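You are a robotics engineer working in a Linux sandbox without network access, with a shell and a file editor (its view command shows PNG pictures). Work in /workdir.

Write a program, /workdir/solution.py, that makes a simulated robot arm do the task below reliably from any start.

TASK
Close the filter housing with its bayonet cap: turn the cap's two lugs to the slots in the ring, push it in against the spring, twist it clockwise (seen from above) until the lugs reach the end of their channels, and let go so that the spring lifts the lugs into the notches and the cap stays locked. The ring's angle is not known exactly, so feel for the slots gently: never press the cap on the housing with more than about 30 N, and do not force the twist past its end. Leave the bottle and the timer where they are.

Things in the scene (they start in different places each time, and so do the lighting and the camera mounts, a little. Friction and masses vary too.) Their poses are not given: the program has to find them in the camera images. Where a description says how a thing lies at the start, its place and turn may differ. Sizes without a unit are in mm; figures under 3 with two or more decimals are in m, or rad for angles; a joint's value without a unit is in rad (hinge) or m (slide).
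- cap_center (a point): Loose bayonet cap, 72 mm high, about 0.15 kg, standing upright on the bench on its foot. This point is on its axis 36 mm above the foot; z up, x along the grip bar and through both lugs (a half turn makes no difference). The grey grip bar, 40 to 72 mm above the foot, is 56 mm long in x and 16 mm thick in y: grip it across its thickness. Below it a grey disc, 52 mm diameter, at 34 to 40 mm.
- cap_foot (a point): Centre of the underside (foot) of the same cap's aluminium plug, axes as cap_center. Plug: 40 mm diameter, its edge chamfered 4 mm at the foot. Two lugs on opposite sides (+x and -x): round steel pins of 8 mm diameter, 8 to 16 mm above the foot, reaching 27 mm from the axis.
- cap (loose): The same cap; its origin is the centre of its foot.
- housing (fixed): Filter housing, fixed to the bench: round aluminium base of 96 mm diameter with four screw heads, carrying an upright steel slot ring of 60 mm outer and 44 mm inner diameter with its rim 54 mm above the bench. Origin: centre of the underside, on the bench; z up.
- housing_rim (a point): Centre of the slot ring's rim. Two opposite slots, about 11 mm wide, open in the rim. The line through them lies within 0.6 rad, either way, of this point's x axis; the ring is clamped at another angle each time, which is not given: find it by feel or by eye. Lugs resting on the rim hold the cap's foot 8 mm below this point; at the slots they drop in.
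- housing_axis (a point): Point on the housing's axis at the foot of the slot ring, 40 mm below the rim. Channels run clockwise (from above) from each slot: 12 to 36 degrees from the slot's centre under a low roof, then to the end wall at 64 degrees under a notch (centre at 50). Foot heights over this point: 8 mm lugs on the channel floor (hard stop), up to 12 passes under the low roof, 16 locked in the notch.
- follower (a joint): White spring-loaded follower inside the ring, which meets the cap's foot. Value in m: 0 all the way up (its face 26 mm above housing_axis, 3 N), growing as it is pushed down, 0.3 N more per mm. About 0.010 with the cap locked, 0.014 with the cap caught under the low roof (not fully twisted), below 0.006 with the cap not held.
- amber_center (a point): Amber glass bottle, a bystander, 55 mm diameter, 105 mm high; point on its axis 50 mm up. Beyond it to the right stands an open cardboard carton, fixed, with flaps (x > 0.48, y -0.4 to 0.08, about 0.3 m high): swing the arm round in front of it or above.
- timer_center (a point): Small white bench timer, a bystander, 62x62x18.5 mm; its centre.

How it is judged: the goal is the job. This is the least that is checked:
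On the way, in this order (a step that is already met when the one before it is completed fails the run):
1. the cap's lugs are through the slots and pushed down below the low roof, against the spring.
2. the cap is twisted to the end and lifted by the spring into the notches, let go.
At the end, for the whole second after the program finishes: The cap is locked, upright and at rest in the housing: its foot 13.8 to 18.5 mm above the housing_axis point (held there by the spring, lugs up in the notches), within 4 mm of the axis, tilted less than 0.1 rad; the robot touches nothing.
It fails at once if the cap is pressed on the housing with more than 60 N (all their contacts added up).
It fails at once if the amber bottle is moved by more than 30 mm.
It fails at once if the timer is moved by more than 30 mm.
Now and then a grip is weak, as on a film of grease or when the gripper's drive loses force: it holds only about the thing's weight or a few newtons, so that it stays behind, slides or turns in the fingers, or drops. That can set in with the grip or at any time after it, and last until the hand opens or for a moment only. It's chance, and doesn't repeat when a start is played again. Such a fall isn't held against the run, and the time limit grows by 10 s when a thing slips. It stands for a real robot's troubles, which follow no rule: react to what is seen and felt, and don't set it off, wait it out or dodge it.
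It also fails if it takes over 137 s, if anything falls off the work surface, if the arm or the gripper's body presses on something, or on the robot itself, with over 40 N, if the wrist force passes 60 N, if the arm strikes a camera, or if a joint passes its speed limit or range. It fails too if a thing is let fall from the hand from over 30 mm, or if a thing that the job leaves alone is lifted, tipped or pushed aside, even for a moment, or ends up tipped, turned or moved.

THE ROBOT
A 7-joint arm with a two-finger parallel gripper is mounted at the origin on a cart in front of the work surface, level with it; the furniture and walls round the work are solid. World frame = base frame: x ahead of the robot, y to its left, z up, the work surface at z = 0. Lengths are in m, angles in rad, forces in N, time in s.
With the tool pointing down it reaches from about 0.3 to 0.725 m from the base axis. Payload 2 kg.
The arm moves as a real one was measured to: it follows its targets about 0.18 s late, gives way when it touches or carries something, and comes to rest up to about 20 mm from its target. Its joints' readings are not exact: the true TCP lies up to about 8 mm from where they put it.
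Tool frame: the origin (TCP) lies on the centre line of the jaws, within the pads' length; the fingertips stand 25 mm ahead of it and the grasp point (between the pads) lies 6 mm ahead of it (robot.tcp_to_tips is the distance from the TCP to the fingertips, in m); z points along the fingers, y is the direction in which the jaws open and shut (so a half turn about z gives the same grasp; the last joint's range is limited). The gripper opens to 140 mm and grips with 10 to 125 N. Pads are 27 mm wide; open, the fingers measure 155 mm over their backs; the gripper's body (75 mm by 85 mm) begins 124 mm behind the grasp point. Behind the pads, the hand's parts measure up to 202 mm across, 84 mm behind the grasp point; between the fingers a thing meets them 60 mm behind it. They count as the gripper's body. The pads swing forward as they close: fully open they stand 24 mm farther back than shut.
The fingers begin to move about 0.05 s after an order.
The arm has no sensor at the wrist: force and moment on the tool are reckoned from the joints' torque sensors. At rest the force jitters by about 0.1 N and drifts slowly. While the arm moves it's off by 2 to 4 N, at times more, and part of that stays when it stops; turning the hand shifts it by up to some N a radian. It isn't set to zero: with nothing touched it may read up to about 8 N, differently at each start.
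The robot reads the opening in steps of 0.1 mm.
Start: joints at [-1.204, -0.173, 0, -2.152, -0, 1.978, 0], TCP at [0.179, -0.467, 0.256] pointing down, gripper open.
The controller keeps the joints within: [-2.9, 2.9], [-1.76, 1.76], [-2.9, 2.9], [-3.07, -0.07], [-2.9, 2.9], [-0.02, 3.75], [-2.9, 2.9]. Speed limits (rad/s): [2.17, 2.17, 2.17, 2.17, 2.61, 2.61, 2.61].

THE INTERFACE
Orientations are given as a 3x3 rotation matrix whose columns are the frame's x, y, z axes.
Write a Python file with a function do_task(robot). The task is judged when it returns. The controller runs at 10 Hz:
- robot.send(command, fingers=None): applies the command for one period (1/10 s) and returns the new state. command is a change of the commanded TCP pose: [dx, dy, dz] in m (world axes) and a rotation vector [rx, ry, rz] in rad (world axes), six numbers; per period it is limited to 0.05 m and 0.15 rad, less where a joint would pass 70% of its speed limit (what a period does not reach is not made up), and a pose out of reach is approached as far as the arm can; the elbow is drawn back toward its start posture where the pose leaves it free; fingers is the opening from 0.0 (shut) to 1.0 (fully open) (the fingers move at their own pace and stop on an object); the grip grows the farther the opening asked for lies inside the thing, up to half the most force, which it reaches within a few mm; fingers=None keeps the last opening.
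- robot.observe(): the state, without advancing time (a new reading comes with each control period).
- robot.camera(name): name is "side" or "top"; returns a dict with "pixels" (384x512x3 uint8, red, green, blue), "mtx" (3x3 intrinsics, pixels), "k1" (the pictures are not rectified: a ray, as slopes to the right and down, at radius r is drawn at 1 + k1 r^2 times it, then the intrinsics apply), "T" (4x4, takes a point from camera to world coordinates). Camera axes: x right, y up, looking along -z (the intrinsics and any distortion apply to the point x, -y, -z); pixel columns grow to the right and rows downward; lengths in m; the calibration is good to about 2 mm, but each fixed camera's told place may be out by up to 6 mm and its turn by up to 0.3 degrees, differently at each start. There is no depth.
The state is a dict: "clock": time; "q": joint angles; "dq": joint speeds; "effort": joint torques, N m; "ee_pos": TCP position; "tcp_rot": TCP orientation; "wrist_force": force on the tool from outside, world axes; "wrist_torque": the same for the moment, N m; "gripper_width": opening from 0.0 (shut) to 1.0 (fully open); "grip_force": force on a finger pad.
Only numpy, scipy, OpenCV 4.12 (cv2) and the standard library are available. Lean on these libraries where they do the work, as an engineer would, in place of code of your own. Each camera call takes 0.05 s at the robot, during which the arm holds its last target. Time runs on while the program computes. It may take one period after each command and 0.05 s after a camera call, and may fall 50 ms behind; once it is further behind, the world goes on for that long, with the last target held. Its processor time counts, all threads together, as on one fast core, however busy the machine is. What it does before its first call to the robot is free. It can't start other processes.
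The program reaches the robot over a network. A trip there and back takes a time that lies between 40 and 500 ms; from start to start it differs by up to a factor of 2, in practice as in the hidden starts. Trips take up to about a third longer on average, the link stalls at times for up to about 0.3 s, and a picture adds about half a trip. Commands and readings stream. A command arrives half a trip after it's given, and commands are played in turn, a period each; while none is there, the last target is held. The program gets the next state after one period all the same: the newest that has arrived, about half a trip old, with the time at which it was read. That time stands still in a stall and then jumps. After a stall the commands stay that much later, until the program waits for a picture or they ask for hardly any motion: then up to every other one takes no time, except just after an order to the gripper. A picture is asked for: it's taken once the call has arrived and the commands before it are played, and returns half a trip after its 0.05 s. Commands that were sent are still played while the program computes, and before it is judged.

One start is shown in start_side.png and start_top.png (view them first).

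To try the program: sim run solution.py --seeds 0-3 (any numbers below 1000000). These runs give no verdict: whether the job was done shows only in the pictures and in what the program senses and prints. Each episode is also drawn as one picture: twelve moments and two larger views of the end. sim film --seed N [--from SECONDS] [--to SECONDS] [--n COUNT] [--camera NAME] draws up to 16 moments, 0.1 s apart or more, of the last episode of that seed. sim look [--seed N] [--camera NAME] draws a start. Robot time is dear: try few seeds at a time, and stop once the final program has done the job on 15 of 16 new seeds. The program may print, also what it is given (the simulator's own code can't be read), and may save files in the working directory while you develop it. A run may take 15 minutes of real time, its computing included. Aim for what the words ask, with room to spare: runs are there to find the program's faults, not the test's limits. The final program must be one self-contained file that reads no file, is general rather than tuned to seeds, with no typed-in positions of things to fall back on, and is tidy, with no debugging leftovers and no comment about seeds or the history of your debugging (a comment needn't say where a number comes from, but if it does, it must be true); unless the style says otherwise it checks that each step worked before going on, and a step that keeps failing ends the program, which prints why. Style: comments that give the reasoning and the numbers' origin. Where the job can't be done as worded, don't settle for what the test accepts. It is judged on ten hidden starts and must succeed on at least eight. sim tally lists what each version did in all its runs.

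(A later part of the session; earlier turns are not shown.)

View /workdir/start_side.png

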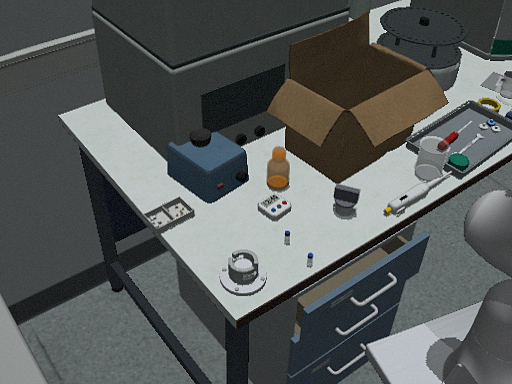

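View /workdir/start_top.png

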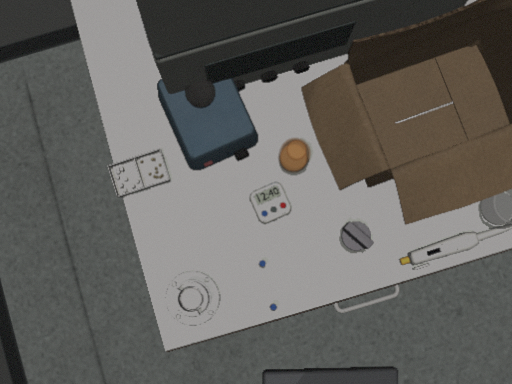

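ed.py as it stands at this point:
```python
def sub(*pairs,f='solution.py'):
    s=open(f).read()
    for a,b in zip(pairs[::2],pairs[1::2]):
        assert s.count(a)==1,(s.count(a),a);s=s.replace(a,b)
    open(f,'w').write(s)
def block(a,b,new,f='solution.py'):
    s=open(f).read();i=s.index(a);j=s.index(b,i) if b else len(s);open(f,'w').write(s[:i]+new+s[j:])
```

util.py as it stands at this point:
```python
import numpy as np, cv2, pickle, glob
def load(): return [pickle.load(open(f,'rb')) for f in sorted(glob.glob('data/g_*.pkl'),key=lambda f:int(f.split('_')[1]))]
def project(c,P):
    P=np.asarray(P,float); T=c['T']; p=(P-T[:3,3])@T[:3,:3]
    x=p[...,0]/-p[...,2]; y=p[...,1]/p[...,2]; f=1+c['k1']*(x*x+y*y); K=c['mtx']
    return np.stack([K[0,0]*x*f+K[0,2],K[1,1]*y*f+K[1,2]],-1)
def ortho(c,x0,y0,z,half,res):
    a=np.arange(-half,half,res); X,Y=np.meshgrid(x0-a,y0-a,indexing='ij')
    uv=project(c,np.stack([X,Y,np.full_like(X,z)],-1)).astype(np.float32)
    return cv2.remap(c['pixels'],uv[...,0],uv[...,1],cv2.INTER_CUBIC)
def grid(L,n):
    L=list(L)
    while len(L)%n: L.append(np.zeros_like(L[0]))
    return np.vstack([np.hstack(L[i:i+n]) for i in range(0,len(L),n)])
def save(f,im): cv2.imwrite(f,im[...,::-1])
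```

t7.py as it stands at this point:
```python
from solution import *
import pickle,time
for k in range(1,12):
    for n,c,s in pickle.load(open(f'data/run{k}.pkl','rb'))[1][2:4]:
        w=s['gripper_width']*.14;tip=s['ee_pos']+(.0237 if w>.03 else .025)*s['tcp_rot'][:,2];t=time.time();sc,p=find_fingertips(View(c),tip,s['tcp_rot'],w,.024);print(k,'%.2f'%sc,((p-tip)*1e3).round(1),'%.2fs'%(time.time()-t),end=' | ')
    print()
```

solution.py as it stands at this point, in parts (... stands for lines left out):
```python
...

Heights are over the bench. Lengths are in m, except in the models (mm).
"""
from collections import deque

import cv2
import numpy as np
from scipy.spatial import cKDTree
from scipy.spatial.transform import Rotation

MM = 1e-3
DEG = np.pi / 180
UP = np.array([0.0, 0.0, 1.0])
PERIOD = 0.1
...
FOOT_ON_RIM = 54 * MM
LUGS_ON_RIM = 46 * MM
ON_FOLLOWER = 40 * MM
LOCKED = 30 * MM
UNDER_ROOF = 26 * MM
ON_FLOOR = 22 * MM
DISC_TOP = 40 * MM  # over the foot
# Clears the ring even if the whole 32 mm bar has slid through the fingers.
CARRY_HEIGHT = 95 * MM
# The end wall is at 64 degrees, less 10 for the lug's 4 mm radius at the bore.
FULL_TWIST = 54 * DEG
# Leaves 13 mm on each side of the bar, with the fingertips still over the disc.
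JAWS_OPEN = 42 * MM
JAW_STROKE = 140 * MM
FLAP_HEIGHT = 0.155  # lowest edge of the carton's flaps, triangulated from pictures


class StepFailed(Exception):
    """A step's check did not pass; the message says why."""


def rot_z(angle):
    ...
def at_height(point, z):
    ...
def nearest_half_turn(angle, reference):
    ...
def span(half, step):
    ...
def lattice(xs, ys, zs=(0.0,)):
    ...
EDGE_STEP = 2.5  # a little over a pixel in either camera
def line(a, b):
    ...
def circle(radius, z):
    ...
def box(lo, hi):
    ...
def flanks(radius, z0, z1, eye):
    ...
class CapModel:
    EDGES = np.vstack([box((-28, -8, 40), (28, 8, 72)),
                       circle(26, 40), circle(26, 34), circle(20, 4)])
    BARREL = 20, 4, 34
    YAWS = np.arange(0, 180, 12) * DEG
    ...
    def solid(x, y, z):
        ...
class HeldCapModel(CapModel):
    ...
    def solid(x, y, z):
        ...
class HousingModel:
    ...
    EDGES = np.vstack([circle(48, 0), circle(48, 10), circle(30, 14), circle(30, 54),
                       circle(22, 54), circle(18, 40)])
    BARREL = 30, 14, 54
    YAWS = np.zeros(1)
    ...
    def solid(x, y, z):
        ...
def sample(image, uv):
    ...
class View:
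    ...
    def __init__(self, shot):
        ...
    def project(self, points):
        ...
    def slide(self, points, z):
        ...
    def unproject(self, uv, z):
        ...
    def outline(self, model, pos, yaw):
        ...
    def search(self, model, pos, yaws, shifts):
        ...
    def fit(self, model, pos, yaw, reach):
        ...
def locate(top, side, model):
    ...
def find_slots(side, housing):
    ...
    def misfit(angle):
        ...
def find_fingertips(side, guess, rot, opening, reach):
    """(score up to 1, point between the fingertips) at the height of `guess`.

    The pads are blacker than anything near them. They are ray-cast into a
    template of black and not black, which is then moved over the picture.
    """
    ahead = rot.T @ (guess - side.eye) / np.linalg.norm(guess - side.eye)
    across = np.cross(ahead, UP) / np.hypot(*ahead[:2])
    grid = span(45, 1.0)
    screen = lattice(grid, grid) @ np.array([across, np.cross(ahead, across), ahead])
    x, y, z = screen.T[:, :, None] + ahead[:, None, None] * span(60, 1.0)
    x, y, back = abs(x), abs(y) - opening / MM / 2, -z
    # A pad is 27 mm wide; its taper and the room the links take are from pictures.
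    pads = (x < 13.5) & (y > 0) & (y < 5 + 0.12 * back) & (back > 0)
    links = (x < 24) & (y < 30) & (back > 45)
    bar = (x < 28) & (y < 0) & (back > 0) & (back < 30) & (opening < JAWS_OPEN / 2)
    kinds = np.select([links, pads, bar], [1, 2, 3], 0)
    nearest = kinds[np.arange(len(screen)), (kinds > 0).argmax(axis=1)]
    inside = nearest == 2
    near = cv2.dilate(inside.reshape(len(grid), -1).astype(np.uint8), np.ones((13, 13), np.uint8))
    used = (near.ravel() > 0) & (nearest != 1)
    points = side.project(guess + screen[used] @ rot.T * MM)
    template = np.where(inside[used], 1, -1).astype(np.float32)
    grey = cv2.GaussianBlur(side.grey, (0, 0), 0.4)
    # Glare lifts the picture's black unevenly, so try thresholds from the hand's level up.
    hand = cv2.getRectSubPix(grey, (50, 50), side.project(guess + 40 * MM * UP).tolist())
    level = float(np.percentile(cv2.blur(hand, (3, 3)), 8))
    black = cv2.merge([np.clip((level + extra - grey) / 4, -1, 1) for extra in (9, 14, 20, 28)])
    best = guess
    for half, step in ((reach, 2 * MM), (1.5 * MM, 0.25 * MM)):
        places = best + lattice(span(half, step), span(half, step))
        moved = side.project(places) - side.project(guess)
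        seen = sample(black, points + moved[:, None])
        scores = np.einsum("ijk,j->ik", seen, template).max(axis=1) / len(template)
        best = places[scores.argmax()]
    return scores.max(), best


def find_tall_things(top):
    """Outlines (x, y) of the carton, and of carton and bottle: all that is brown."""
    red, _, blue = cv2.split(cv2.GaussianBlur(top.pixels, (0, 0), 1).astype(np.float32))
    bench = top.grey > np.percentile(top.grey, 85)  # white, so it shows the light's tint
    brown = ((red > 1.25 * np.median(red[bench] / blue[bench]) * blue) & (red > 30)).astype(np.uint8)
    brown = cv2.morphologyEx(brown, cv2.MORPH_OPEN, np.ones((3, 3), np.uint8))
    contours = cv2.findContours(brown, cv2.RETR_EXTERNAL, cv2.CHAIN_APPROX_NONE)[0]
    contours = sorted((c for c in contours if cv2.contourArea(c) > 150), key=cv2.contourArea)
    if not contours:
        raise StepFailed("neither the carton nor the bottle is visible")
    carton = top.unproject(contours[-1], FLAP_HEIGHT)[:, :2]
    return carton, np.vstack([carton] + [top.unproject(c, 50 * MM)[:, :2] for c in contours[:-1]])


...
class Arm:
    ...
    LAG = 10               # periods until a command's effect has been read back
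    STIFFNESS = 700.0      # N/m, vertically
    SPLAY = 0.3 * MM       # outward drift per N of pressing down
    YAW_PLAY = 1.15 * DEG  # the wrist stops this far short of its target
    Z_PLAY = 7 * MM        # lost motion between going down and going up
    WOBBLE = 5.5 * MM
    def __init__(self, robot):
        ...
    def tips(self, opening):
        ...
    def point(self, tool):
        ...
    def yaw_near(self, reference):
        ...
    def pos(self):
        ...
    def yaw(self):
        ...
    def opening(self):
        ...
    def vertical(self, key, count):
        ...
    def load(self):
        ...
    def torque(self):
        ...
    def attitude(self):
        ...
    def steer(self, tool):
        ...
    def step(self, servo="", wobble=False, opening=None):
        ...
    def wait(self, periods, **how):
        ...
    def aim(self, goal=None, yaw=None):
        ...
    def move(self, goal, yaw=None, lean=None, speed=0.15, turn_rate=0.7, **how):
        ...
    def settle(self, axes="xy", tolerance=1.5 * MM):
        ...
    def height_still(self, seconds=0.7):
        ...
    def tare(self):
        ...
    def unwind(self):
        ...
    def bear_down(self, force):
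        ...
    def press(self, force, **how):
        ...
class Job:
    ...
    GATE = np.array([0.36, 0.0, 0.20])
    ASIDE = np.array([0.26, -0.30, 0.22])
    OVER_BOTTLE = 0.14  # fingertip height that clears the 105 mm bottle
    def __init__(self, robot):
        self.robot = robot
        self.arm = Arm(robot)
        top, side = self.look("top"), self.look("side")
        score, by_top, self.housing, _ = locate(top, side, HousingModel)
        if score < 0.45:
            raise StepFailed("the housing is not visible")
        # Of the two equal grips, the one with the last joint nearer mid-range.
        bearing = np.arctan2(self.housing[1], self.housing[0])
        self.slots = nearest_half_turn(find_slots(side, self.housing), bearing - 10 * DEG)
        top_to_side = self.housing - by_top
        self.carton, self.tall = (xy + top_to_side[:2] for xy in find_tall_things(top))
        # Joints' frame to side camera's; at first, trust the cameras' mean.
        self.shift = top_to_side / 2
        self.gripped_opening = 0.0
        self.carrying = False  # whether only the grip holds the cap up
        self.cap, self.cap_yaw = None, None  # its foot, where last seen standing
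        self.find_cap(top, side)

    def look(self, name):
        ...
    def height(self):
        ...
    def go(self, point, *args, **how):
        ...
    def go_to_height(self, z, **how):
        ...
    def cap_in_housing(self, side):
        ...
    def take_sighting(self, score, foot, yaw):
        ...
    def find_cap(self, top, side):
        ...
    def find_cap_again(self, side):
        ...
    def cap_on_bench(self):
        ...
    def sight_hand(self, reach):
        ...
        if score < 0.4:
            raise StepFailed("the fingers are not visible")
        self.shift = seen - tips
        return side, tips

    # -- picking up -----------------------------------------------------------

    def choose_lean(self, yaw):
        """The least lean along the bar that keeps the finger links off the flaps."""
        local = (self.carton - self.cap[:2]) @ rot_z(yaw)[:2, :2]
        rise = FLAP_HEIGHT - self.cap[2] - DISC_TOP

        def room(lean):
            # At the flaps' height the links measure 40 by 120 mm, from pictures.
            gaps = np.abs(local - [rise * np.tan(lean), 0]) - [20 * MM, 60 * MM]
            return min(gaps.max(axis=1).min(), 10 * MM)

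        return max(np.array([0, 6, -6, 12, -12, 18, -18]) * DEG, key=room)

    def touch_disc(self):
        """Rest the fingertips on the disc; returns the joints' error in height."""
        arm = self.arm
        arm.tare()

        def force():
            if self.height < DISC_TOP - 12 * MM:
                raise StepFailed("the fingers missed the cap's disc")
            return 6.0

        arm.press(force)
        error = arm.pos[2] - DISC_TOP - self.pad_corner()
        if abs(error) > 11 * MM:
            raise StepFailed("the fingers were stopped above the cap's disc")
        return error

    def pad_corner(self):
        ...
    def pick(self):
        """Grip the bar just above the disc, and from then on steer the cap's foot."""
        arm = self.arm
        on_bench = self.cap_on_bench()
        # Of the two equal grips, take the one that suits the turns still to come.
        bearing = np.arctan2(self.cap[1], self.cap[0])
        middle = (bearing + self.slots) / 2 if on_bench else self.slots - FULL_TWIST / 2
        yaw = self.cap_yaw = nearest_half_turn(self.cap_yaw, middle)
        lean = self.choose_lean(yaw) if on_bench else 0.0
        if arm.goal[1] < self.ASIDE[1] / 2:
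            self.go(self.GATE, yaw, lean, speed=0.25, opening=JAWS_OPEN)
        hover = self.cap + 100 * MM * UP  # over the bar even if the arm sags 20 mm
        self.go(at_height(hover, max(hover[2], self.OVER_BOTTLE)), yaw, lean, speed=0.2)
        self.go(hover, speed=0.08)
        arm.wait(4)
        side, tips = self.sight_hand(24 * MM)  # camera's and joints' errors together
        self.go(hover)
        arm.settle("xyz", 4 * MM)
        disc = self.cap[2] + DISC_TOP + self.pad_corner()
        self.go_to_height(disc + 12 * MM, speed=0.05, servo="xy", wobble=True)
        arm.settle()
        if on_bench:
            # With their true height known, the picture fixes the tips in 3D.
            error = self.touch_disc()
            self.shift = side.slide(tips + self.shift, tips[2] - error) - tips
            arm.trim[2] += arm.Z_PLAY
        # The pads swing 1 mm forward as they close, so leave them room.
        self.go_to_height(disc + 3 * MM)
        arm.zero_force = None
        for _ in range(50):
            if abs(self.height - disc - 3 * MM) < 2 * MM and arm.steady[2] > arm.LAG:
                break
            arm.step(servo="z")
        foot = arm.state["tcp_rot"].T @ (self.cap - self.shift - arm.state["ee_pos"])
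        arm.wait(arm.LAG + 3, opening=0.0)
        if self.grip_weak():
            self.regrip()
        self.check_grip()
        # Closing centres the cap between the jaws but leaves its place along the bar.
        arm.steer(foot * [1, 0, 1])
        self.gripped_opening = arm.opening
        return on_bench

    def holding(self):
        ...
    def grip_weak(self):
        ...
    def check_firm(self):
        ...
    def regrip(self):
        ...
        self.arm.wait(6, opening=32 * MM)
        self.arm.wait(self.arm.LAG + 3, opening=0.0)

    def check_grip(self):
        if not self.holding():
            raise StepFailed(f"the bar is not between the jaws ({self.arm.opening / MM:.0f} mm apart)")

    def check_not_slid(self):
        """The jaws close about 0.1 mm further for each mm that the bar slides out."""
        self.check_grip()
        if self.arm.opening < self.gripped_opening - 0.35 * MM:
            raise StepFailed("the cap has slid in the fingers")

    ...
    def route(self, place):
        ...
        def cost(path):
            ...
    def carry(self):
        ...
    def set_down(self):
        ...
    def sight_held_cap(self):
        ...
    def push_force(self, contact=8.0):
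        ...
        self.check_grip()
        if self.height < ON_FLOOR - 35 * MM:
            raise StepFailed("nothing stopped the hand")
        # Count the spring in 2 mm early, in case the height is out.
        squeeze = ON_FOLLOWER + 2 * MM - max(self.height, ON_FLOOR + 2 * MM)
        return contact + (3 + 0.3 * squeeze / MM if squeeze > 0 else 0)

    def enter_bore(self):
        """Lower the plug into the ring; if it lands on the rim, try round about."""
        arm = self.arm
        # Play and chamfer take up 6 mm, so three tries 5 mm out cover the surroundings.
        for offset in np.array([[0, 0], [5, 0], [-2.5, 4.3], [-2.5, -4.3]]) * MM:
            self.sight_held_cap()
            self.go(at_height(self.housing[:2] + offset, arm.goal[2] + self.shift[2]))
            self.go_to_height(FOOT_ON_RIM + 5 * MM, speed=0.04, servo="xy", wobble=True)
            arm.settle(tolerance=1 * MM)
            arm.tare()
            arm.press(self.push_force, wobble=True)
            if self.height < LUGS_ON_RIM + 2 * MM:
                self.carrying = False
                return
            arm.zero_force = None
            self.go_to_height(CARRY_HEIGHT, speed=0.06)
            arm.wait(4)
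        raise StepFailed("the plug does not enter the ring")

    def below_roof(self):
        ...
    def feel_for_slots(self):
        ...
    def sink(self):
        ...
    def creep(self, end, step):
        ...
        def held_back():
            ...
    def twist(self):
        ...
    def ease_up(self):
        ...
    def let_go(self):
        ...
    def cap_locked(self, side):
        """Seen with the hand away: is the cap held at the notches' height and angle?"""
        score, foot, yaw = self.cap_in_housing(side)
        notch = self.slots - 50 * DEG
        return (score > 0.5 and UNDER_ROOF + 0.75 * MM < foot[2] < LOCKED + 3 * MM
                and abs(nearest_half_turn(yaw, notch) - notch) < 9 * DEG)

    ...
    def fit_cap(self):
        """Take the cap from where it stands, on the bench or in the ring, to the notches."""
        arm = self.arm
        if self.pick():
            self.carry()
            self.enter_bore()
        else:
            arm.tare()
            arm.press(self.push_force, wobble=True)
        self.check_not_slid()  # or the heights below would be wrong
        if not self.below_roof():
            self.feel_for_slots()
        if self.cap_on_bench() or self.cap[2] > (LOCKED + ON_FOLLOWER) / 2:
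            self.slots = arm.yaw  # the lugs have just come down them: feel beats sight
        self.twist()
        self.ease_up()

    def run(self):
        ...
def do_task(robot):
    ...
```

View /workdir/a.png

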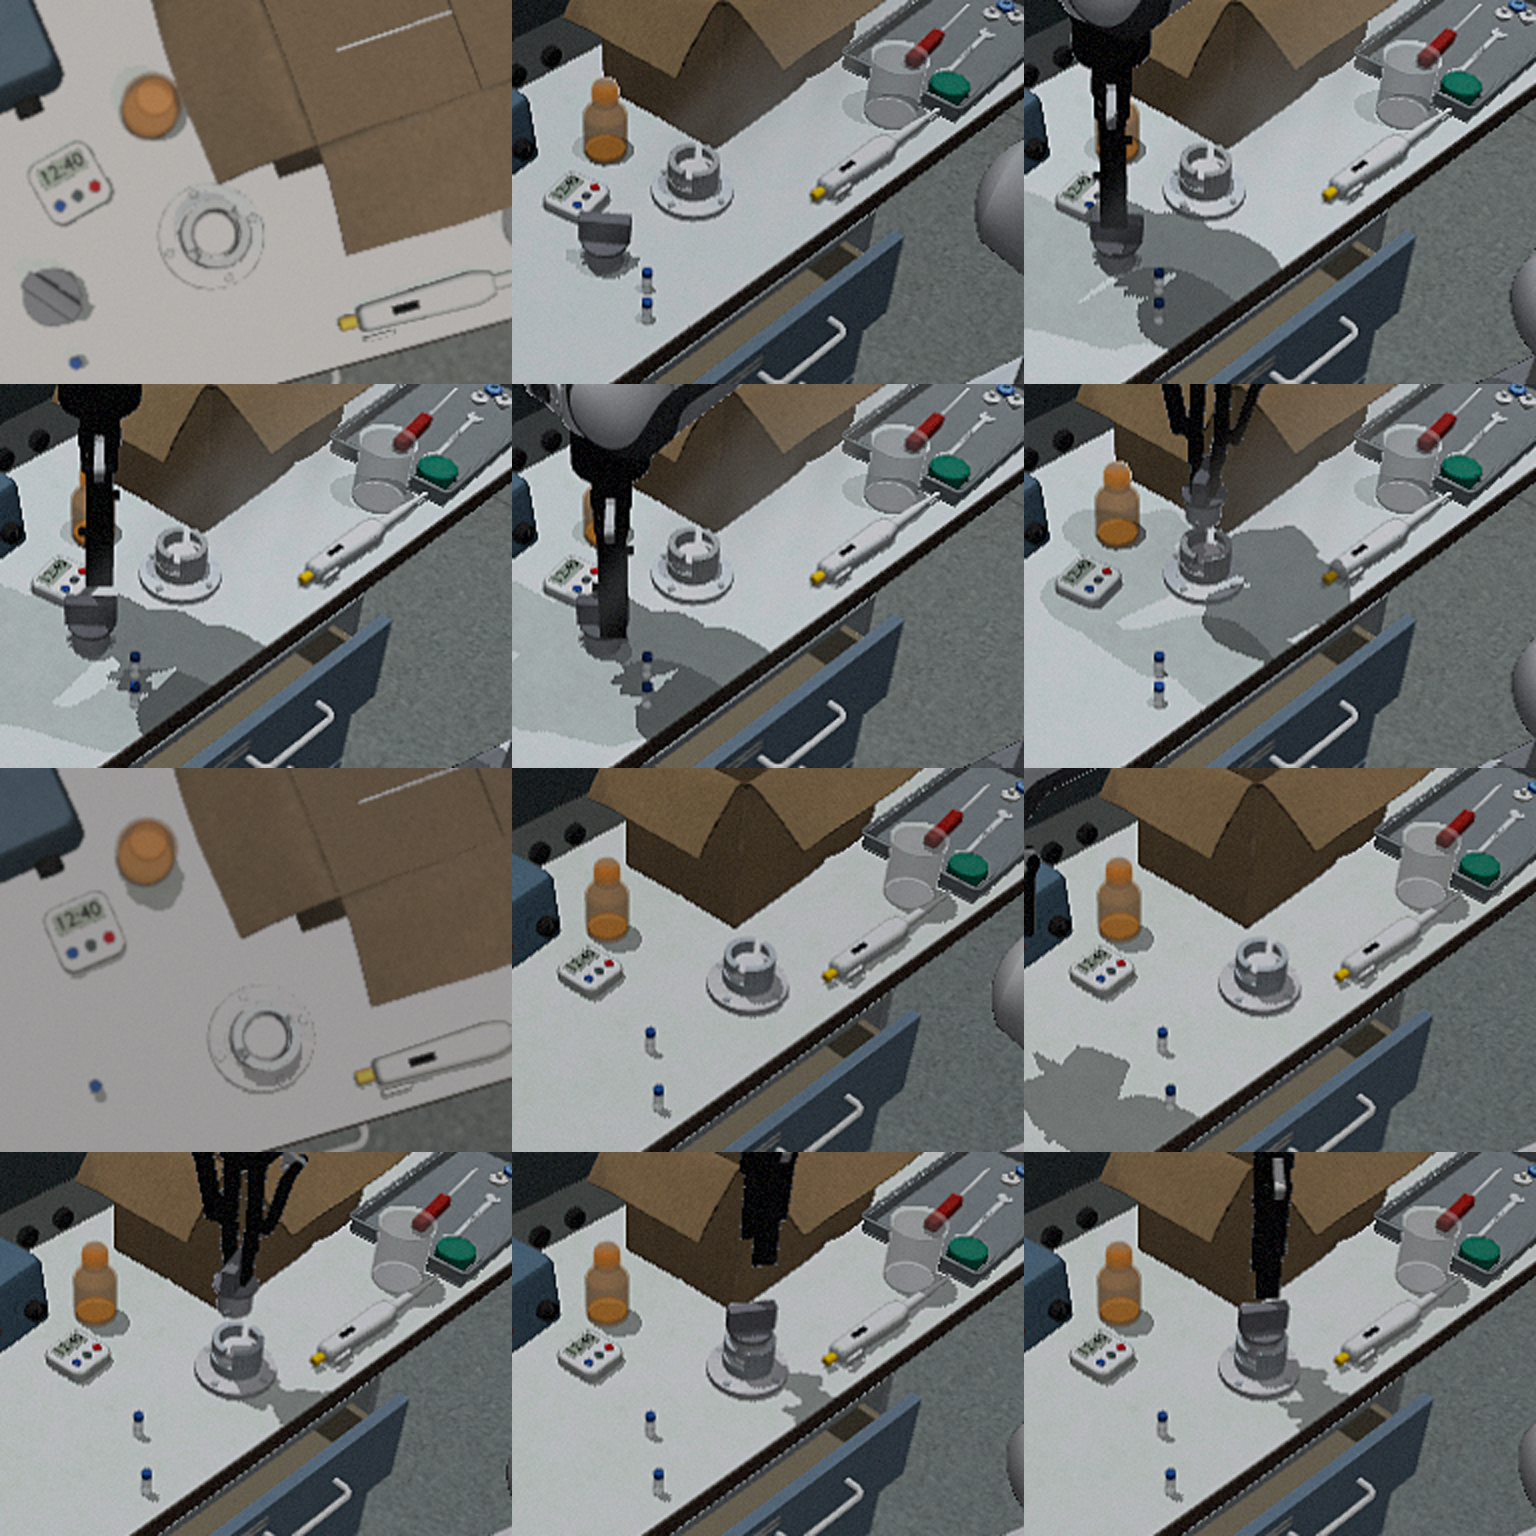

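```bash
cd /workdir; cp solution.py old.py; python3 - <<'E'
from ed import *
block("    inside = nearest == 2\n","def find_tall_things",'''    inside = (nearest == 2).reshape(len(grid), -1)
    used = binary_dilation(inside, iterations=7).ravel() & (nearest != 1)
    core = binary_erosion(inside, iterations=2).ravel()[used]
    inside = inside.ravel()[used]
    points = side.project(guess + screen[used] @ rot.T * MM)
    # Glare and smears lift the picture's black unevenly, so each candidate's
    # black is a plane fitted to the pixels well inside its own pads.
    plane = np.column_stack([points - points.mean(axis=0), np.ones(len(points), np.float32)])
    to_plane = np.linalg.pinv(plane[core]).T
    grey = cv2.GaussianBlur(side.grey, (0, 0), 0.4)
    best = guess
    for half, step in ((reach, 1.2 * MM), (1.5 * MM, 0.25 * MM)):
        places = best + lattice(span(half, step), span(half, step))
        seen = sample(grey, points + (side.project(places) - side.project(guess))[:, None])
        lighter = seen - seen[:, core] @ to_plane @ plane.T
        # 11 grey levels are well above the noise and below the cap's contrast.
        scores = np.clip(np.where(inside, 11 - abs(lighter), lighter - 11) / 4, -1, 1).mean(axis=1)
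        best = places[scores.argmax()]
    return scores.max(), best


''')
sub("from scipy.spatial import","from scipy.ndimage import binary_dilation, binary_erosion\nfrom scipy.spatial import",
"# Clears the ring even if the whole 32 mm bar has slid through the fingers.\nCARRY_HEIGHT = 95 * MM","# Well over the ring, with the 72 mm cap's top still below the carton's flaps.\nCARRY_HEIGHT = 78 * MM",
"FLAP_HEIGHT = 0.155  # lowest edge of the carton's flaps, triangulated from pictures","# Triangulated from pictures: the flaps' edges hang this high, and rise at about 45 degrees.\nFLAP_HEIGHT = 0.155",
"        lean = self.choose_lean(yaw) if on_bench else 0.0\n","        lean = self.choose_lean(yaw)\n",
"""        # Of the two equal grips, take the one that suits the turns still to come.
        bearing = np.arctan2(self.cap[1], self.cap[0])
        middle = (bearing + self.slots) / 2 if on_bench else self.slots - FULL_TWIST / 2
        yaw = self.cap_yaw = nearest_half_turn(self.cap_yaw, middle)
""","        yaw = self.cap_yaw = self.choose_yaw()\n",
"hover = self.cap + 100 * MM * UP  # over the bar even if the arm sags 20 mm","hover = self.cap + 120 * MM * UP  # from the side, the pads show clear of the cap",
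"        if arm.goal[1] < self.ASIDE[1] / 2:","        # Start from the cameras' mean again, lest a bad sighting outlast a failed try.\n        self.shift = at_height(self.mean_shift, self.shift[2])\n        if arm.goal[1] < self.ASIDE[1] / 2:",
"self.shift = top_to_side / 2","self.shift = self.mean_shift = top_to_side / 2",
"self.gripped_opening = arm.opening","self.gripped_thickness = min(self.thickness(), 15.9 * MM)  # more only if held askew","self.gripped_opening = 0.0","self.gripped_thickness = 0.0",
"if self.arm.opening < self.gripped_opening - 0.35 * MM:","if self.thickness() < self.gripped_thickness - 0.3 * MM:",
"    def check_not_slid(self):",'''    def thickness(self):
        """The opening, corrected for the pads' give (measured: 1 mm per 28 N)."""
        return self.arm.opening + self.arm.state["grip_force"] / 28 * MM

    def check_not_slid(self):''',
"        notch = self.slots - 50 * DEG\n","        notch = self.slots - NOTCH_TWIST\n","- notch) < 9 * DEG)","- notch) < 16 * DEG)",
"FULL_TWIST = 54 * DEG\n","FULL_TWIST = 54 * DEG\nNOTCH_TWIST = 50 * DEG\n",
"""        arm.settle()
        if on_bench:""","""        arm.wait(arm.LAG, servo="xy", wobble=True)
        if self.height > disc + 24 * MM:
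            raise StepFailed("a finger has landed on the bar")
        arm.settle()
        if on_bench:""")
block("    def choose_lean","    def touch_disc",'''    def choose_yaw(self):
        """Of the two equal grips, the one that suits the turns still to come."""
        if self.cap_on_bench():
            bearing = np.arctan2(self.cap[1], self.cap[0])
            return nearest_half_turn(self.cap_yaw, (bearing + self.slots) / 2)
        twist = nearest_half_turn(self.slots - self.cap_yaw, FULL_TWIST / 2)
        # Seen broadside the cap's angle can be 10 degrees out, and closing on it
        # askew would force lugs that sit in slots or notches: use those angles.
        if self.cap[2] < (ON_FOLLOWER + LUGS_ON_RIM) / 2:
            if twist < 15 * DEG:
                twist = 0.0
            elif twist > NOTCH_TWIST - 15 * DEG:
                twist = NOTCH_TWIST
        return self.slots - twist

    def choose_lean(self, yaw):
        """The least lean along the bar that keeps the hand off the flaps, from grip to twist."""
        seated = at_height(self.housing, ON_FLOOR)
        poses = [(self.cap, yaw)] + [(seated, self.slots - t) for t in np.linspace(0, FULL_TWIST, 6)]
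        carton = cv2.approxPolyDP(self.carton.astype(np.float32), MM, True)
        square = lattice(span(1, 0.5), span(1, 0.125))

        def room(lean):
            least = 6 * MM  # enough
            for foot, turn in poses:
                for above_edge in (0, 30 * MM, 60 * MM):
                    # The finger links' section, from pictures; they spread going up.
                    rise = FLAP_HEIGHT + above_edge - foot[2] - DISC_TOP
                    section = square * [20 * MM, 20 * MM + rise / 3, 0] + [rise * np.tan(lean), 0, 0]
                    points = (foot + section @ rot_z(turn).T)[:, :2].tolist()
                    depth = max(cv2.pointPolygonTest(carton, point, True) for point in points)
                    least = min(least, above_edge - depth)
            return least

        return max(np.array([0, 6, -6, 12, -12, 18, -18]) * DEG, key=room)

''')
E
cat > t7.py <<'E'
from solution import *
import old,pickle,time,glob
from util import load
for k in [1,2,3,4,5,6,7,8,9,10,11,13,14,15,20,23]+list(range(100,108)):
    log,P,_=pickle.load(open(f'data/run{k}.pkl','rb'));print(k,end=': ')
    for n,c,s in P[2:9]:
        w=s['gripper_width']*.14
        if n!='side' or s['ee_pos'][1]<-.1: continue
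        tip=s['ee_pos']+(.0237 if w>.03 else .025)*s['tcp_rot'][:,2];a=(View(c),tip,s['tcp_rot'],w,.024);t=time.time();sc,p=find_fingertips(*a);t=time.time()-t;o=old.find_fingertips(*a)[1]
        print('%.2f'%sc,((p-tip)*1e3).round()[:2],'d%.1f'%(np.linalg.norm(p-o)*1e3),end='|')
    m=[l[3]['gripper_width']*140+l[3]['grip_force']/28 for l in log if l[0] in('carry','enter_bore')] or [0]
    print(' %.2fs th %.2f %.2f'%(t,m[0],min(m)))
D=load()+[dict(top=P[0][1],side=P[1][1],s=P[0][2]) for P in [pickle.load(open(f'data/run{k}.pkl','rb'))[1] for k in range(100,108)]]
for i,d in enumerate(D):
    class Rb:
        tcp_to_tips=.025
        def observe(s): return d['s']
        def camera(s,n): return d[n]
    j=Job(Rb());t=time.time();l=j.choose_lean(j.choose_yaw());dist=np.linalg.norm(j.carton-j.housing[:2],axis=1).min()
    if l or dist<.07: print(i if i<30 else i+70,'lean',round(l/DEG),'dist %.0f'%(dist*1e3),'slots %.0f'%(j.slots/DEG),'%.2fs'%(time.time()-t))
E
OMP_NUM_THREADS=1 OPENBLAS_NUM_THREADS=1 python3 t7.py
```

```text
1: 0.87 [-13.  -1.] d0.6|0.84 [-10.  -1.] d3.0|0.85 [-9. -5.] d1.8| 0.06s th 16.02 16.02
2: 0.90 [-3.  5.] d0.8|0.90 [-3. 10.] d2.2|0.77 [0. 6.] d4.9| 0.05s th 15.98 15.98
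3: 0.85 [-3. -4.] d1.4|0.65 [-2. -4.] d1.0|0.80 [-2. -5.] d0.9| 0.08s th 15.80 15.79
4: 0.90 [-17.   4.] d0.6|0.90 [-14.   3.] d1.3|0.90 [-17.   4.] d0.2|0.90 [-14.   3.] d0.8| 0.05s th 0.00 0.00
5: 0.85 [-4. -5.] d1.8|0.87 [-7. -2.] d0.6|0.92 [-7. -2.] d1.2| 0.05s th 15.78 15.78
6: 0.83 [ 2. -1.] d1.9|0.92 [-1.  1.] d2.6|0.80 [ 0. -2.] d3.8| 0.05s th 15.79 15.79
7: 0.84 [-8.  3.] d0.8|0.80 [-8.  2.] d0.9|0.90 [-6.  0.] d1.5| 0.06s th 15.98 15.98
8: 0.88 [ -8. -11.] d0.4|0.82 [ -9. -11.] d2.4|0.90 [ -6. -11.] d0.3| 0.06s th 15.88 15.88
9: 0.85 [-17.   9.] d0.3|0.91 [-18.  17.] d1.1|0.79 [-17.  15.] d1.5| 0.05s th 15.85 15.85
10: 0.77 [-11.   5.] d0.6|0.81 [-12.  10.] d0.2|0.89 [-11.   9.] d2.2| 0.06s th 15.87 15.87
11: 0.86 [4. 0.] d0.9|0.94 [1. 4.] d1.7|0.85 [7. 2.] d3.7| 0.07s th 15.87 15.87
13: 0.88 [-13.  -1.] d1.7|0.89 [-12.  -1.] d1.9|0.90 [-13.  -1.] d1.5|0.87 [-11.  -1.] d0.7|0.87 [-9. -4.] d2.3| 0.06s th 15.86 13.92
14: 0.94 [-8.  2.] d0.1|0.85 [-5.  5.] d3.2|0.84 [-5.  1.] d2.7| 0.07s th 15.86 15.86
15: 0.82 [-12.   3.] d1.8|0.88 [-14.   3.] d1.6| 0.06s th 15.39 15.39
20: 0.89 [-0. -7.] d1.3|0.89 [-1. -6.] d0.9|0.88 [-2. -6.] d0.9|0.76 [ 1. -3.] d0.4|0.87 [ 1. -3.] d1.1| 0.07s th 17.98 0.00
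23: 0.91 [-13.  -1.] d2.3|0.92 [-11.   2.] d1.0|0.82 [-9.  0.] d2.4|0.82 [-10.  -1.] d1.0|0.86 [-10.  -0.] d1.4| 0.06s th 15.90 15.50
100: 0.83 [-10.   1.] d1.8|0.91 [-15.   5.] d0.8|0.74 [-12.   3.] d2.4| 0.06s th 15.78 15.78
101: 0.80 [-1. -8.] d1.1|0.92 [-5. -4.] d1.2|0.77 [-1. -5.] d3.1| 0.06s th 15.76 15.76
102: 0.86 [-8. -8.] d0.6|0.90 [-11.  -5.] d0.4|0.85 [-6. -8.] d2.1| 0.06s th 15.90 15.90
103: 0.71 [-14.   8.] d37.1|0.93 [-13.   7.] d40.4|0.91 [-12.   7.] d1.5|0.65 [-14.  10.] d38.9|0.92 [-10.   7.] d2.0|0.75 [-14.   7.] d38.6|0.94 [-10.   6.] d0.9| 0.05s th 15.90 15.90
104: 0.83 [-13.  -0.] d2.4|0.86 [-13.   4.] d1.6|0.84 [-12.  -0.] d1.6| 0.06s th 15.79 15.79
105: 0.86 [-10.  -9.] d0.1|0.86 [-9. -4.] d2.4|0.83 [-8. -6.] d2.7| 0.07s th 15.79 15.79
106: 0.87 [-9. -1.] d3.9|0.74 [-6. -1.] d0.5|0.85 [-5. -2.] d1.3| 0.07s th 15.80 15.80
107: 0.81 [-3.  2.] d1.9|0.82 [-5.  3.] d1.5|0.84 [-5.  5.] d2.9|0.83 [-6.  5.] d2.7|0.84 [-6.  6.] d3.0|0.86 [-5.  5.] d2.8|0.83 [-6.  5.] d2.6| 0.06s th 15.78 15.78
3 lean 18 dist 225 slots -22 0.01s
14 lean -12 dist 57 slots -30 0.01s
24 lean 0 dist 63 slots -8 0.01s
28 lean 0 dist 65 slots 41 0.01s
103 lean -18 dist 38 slots -45 0.01s
106 lean -12 dist 38 slots -26 0.01s
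```

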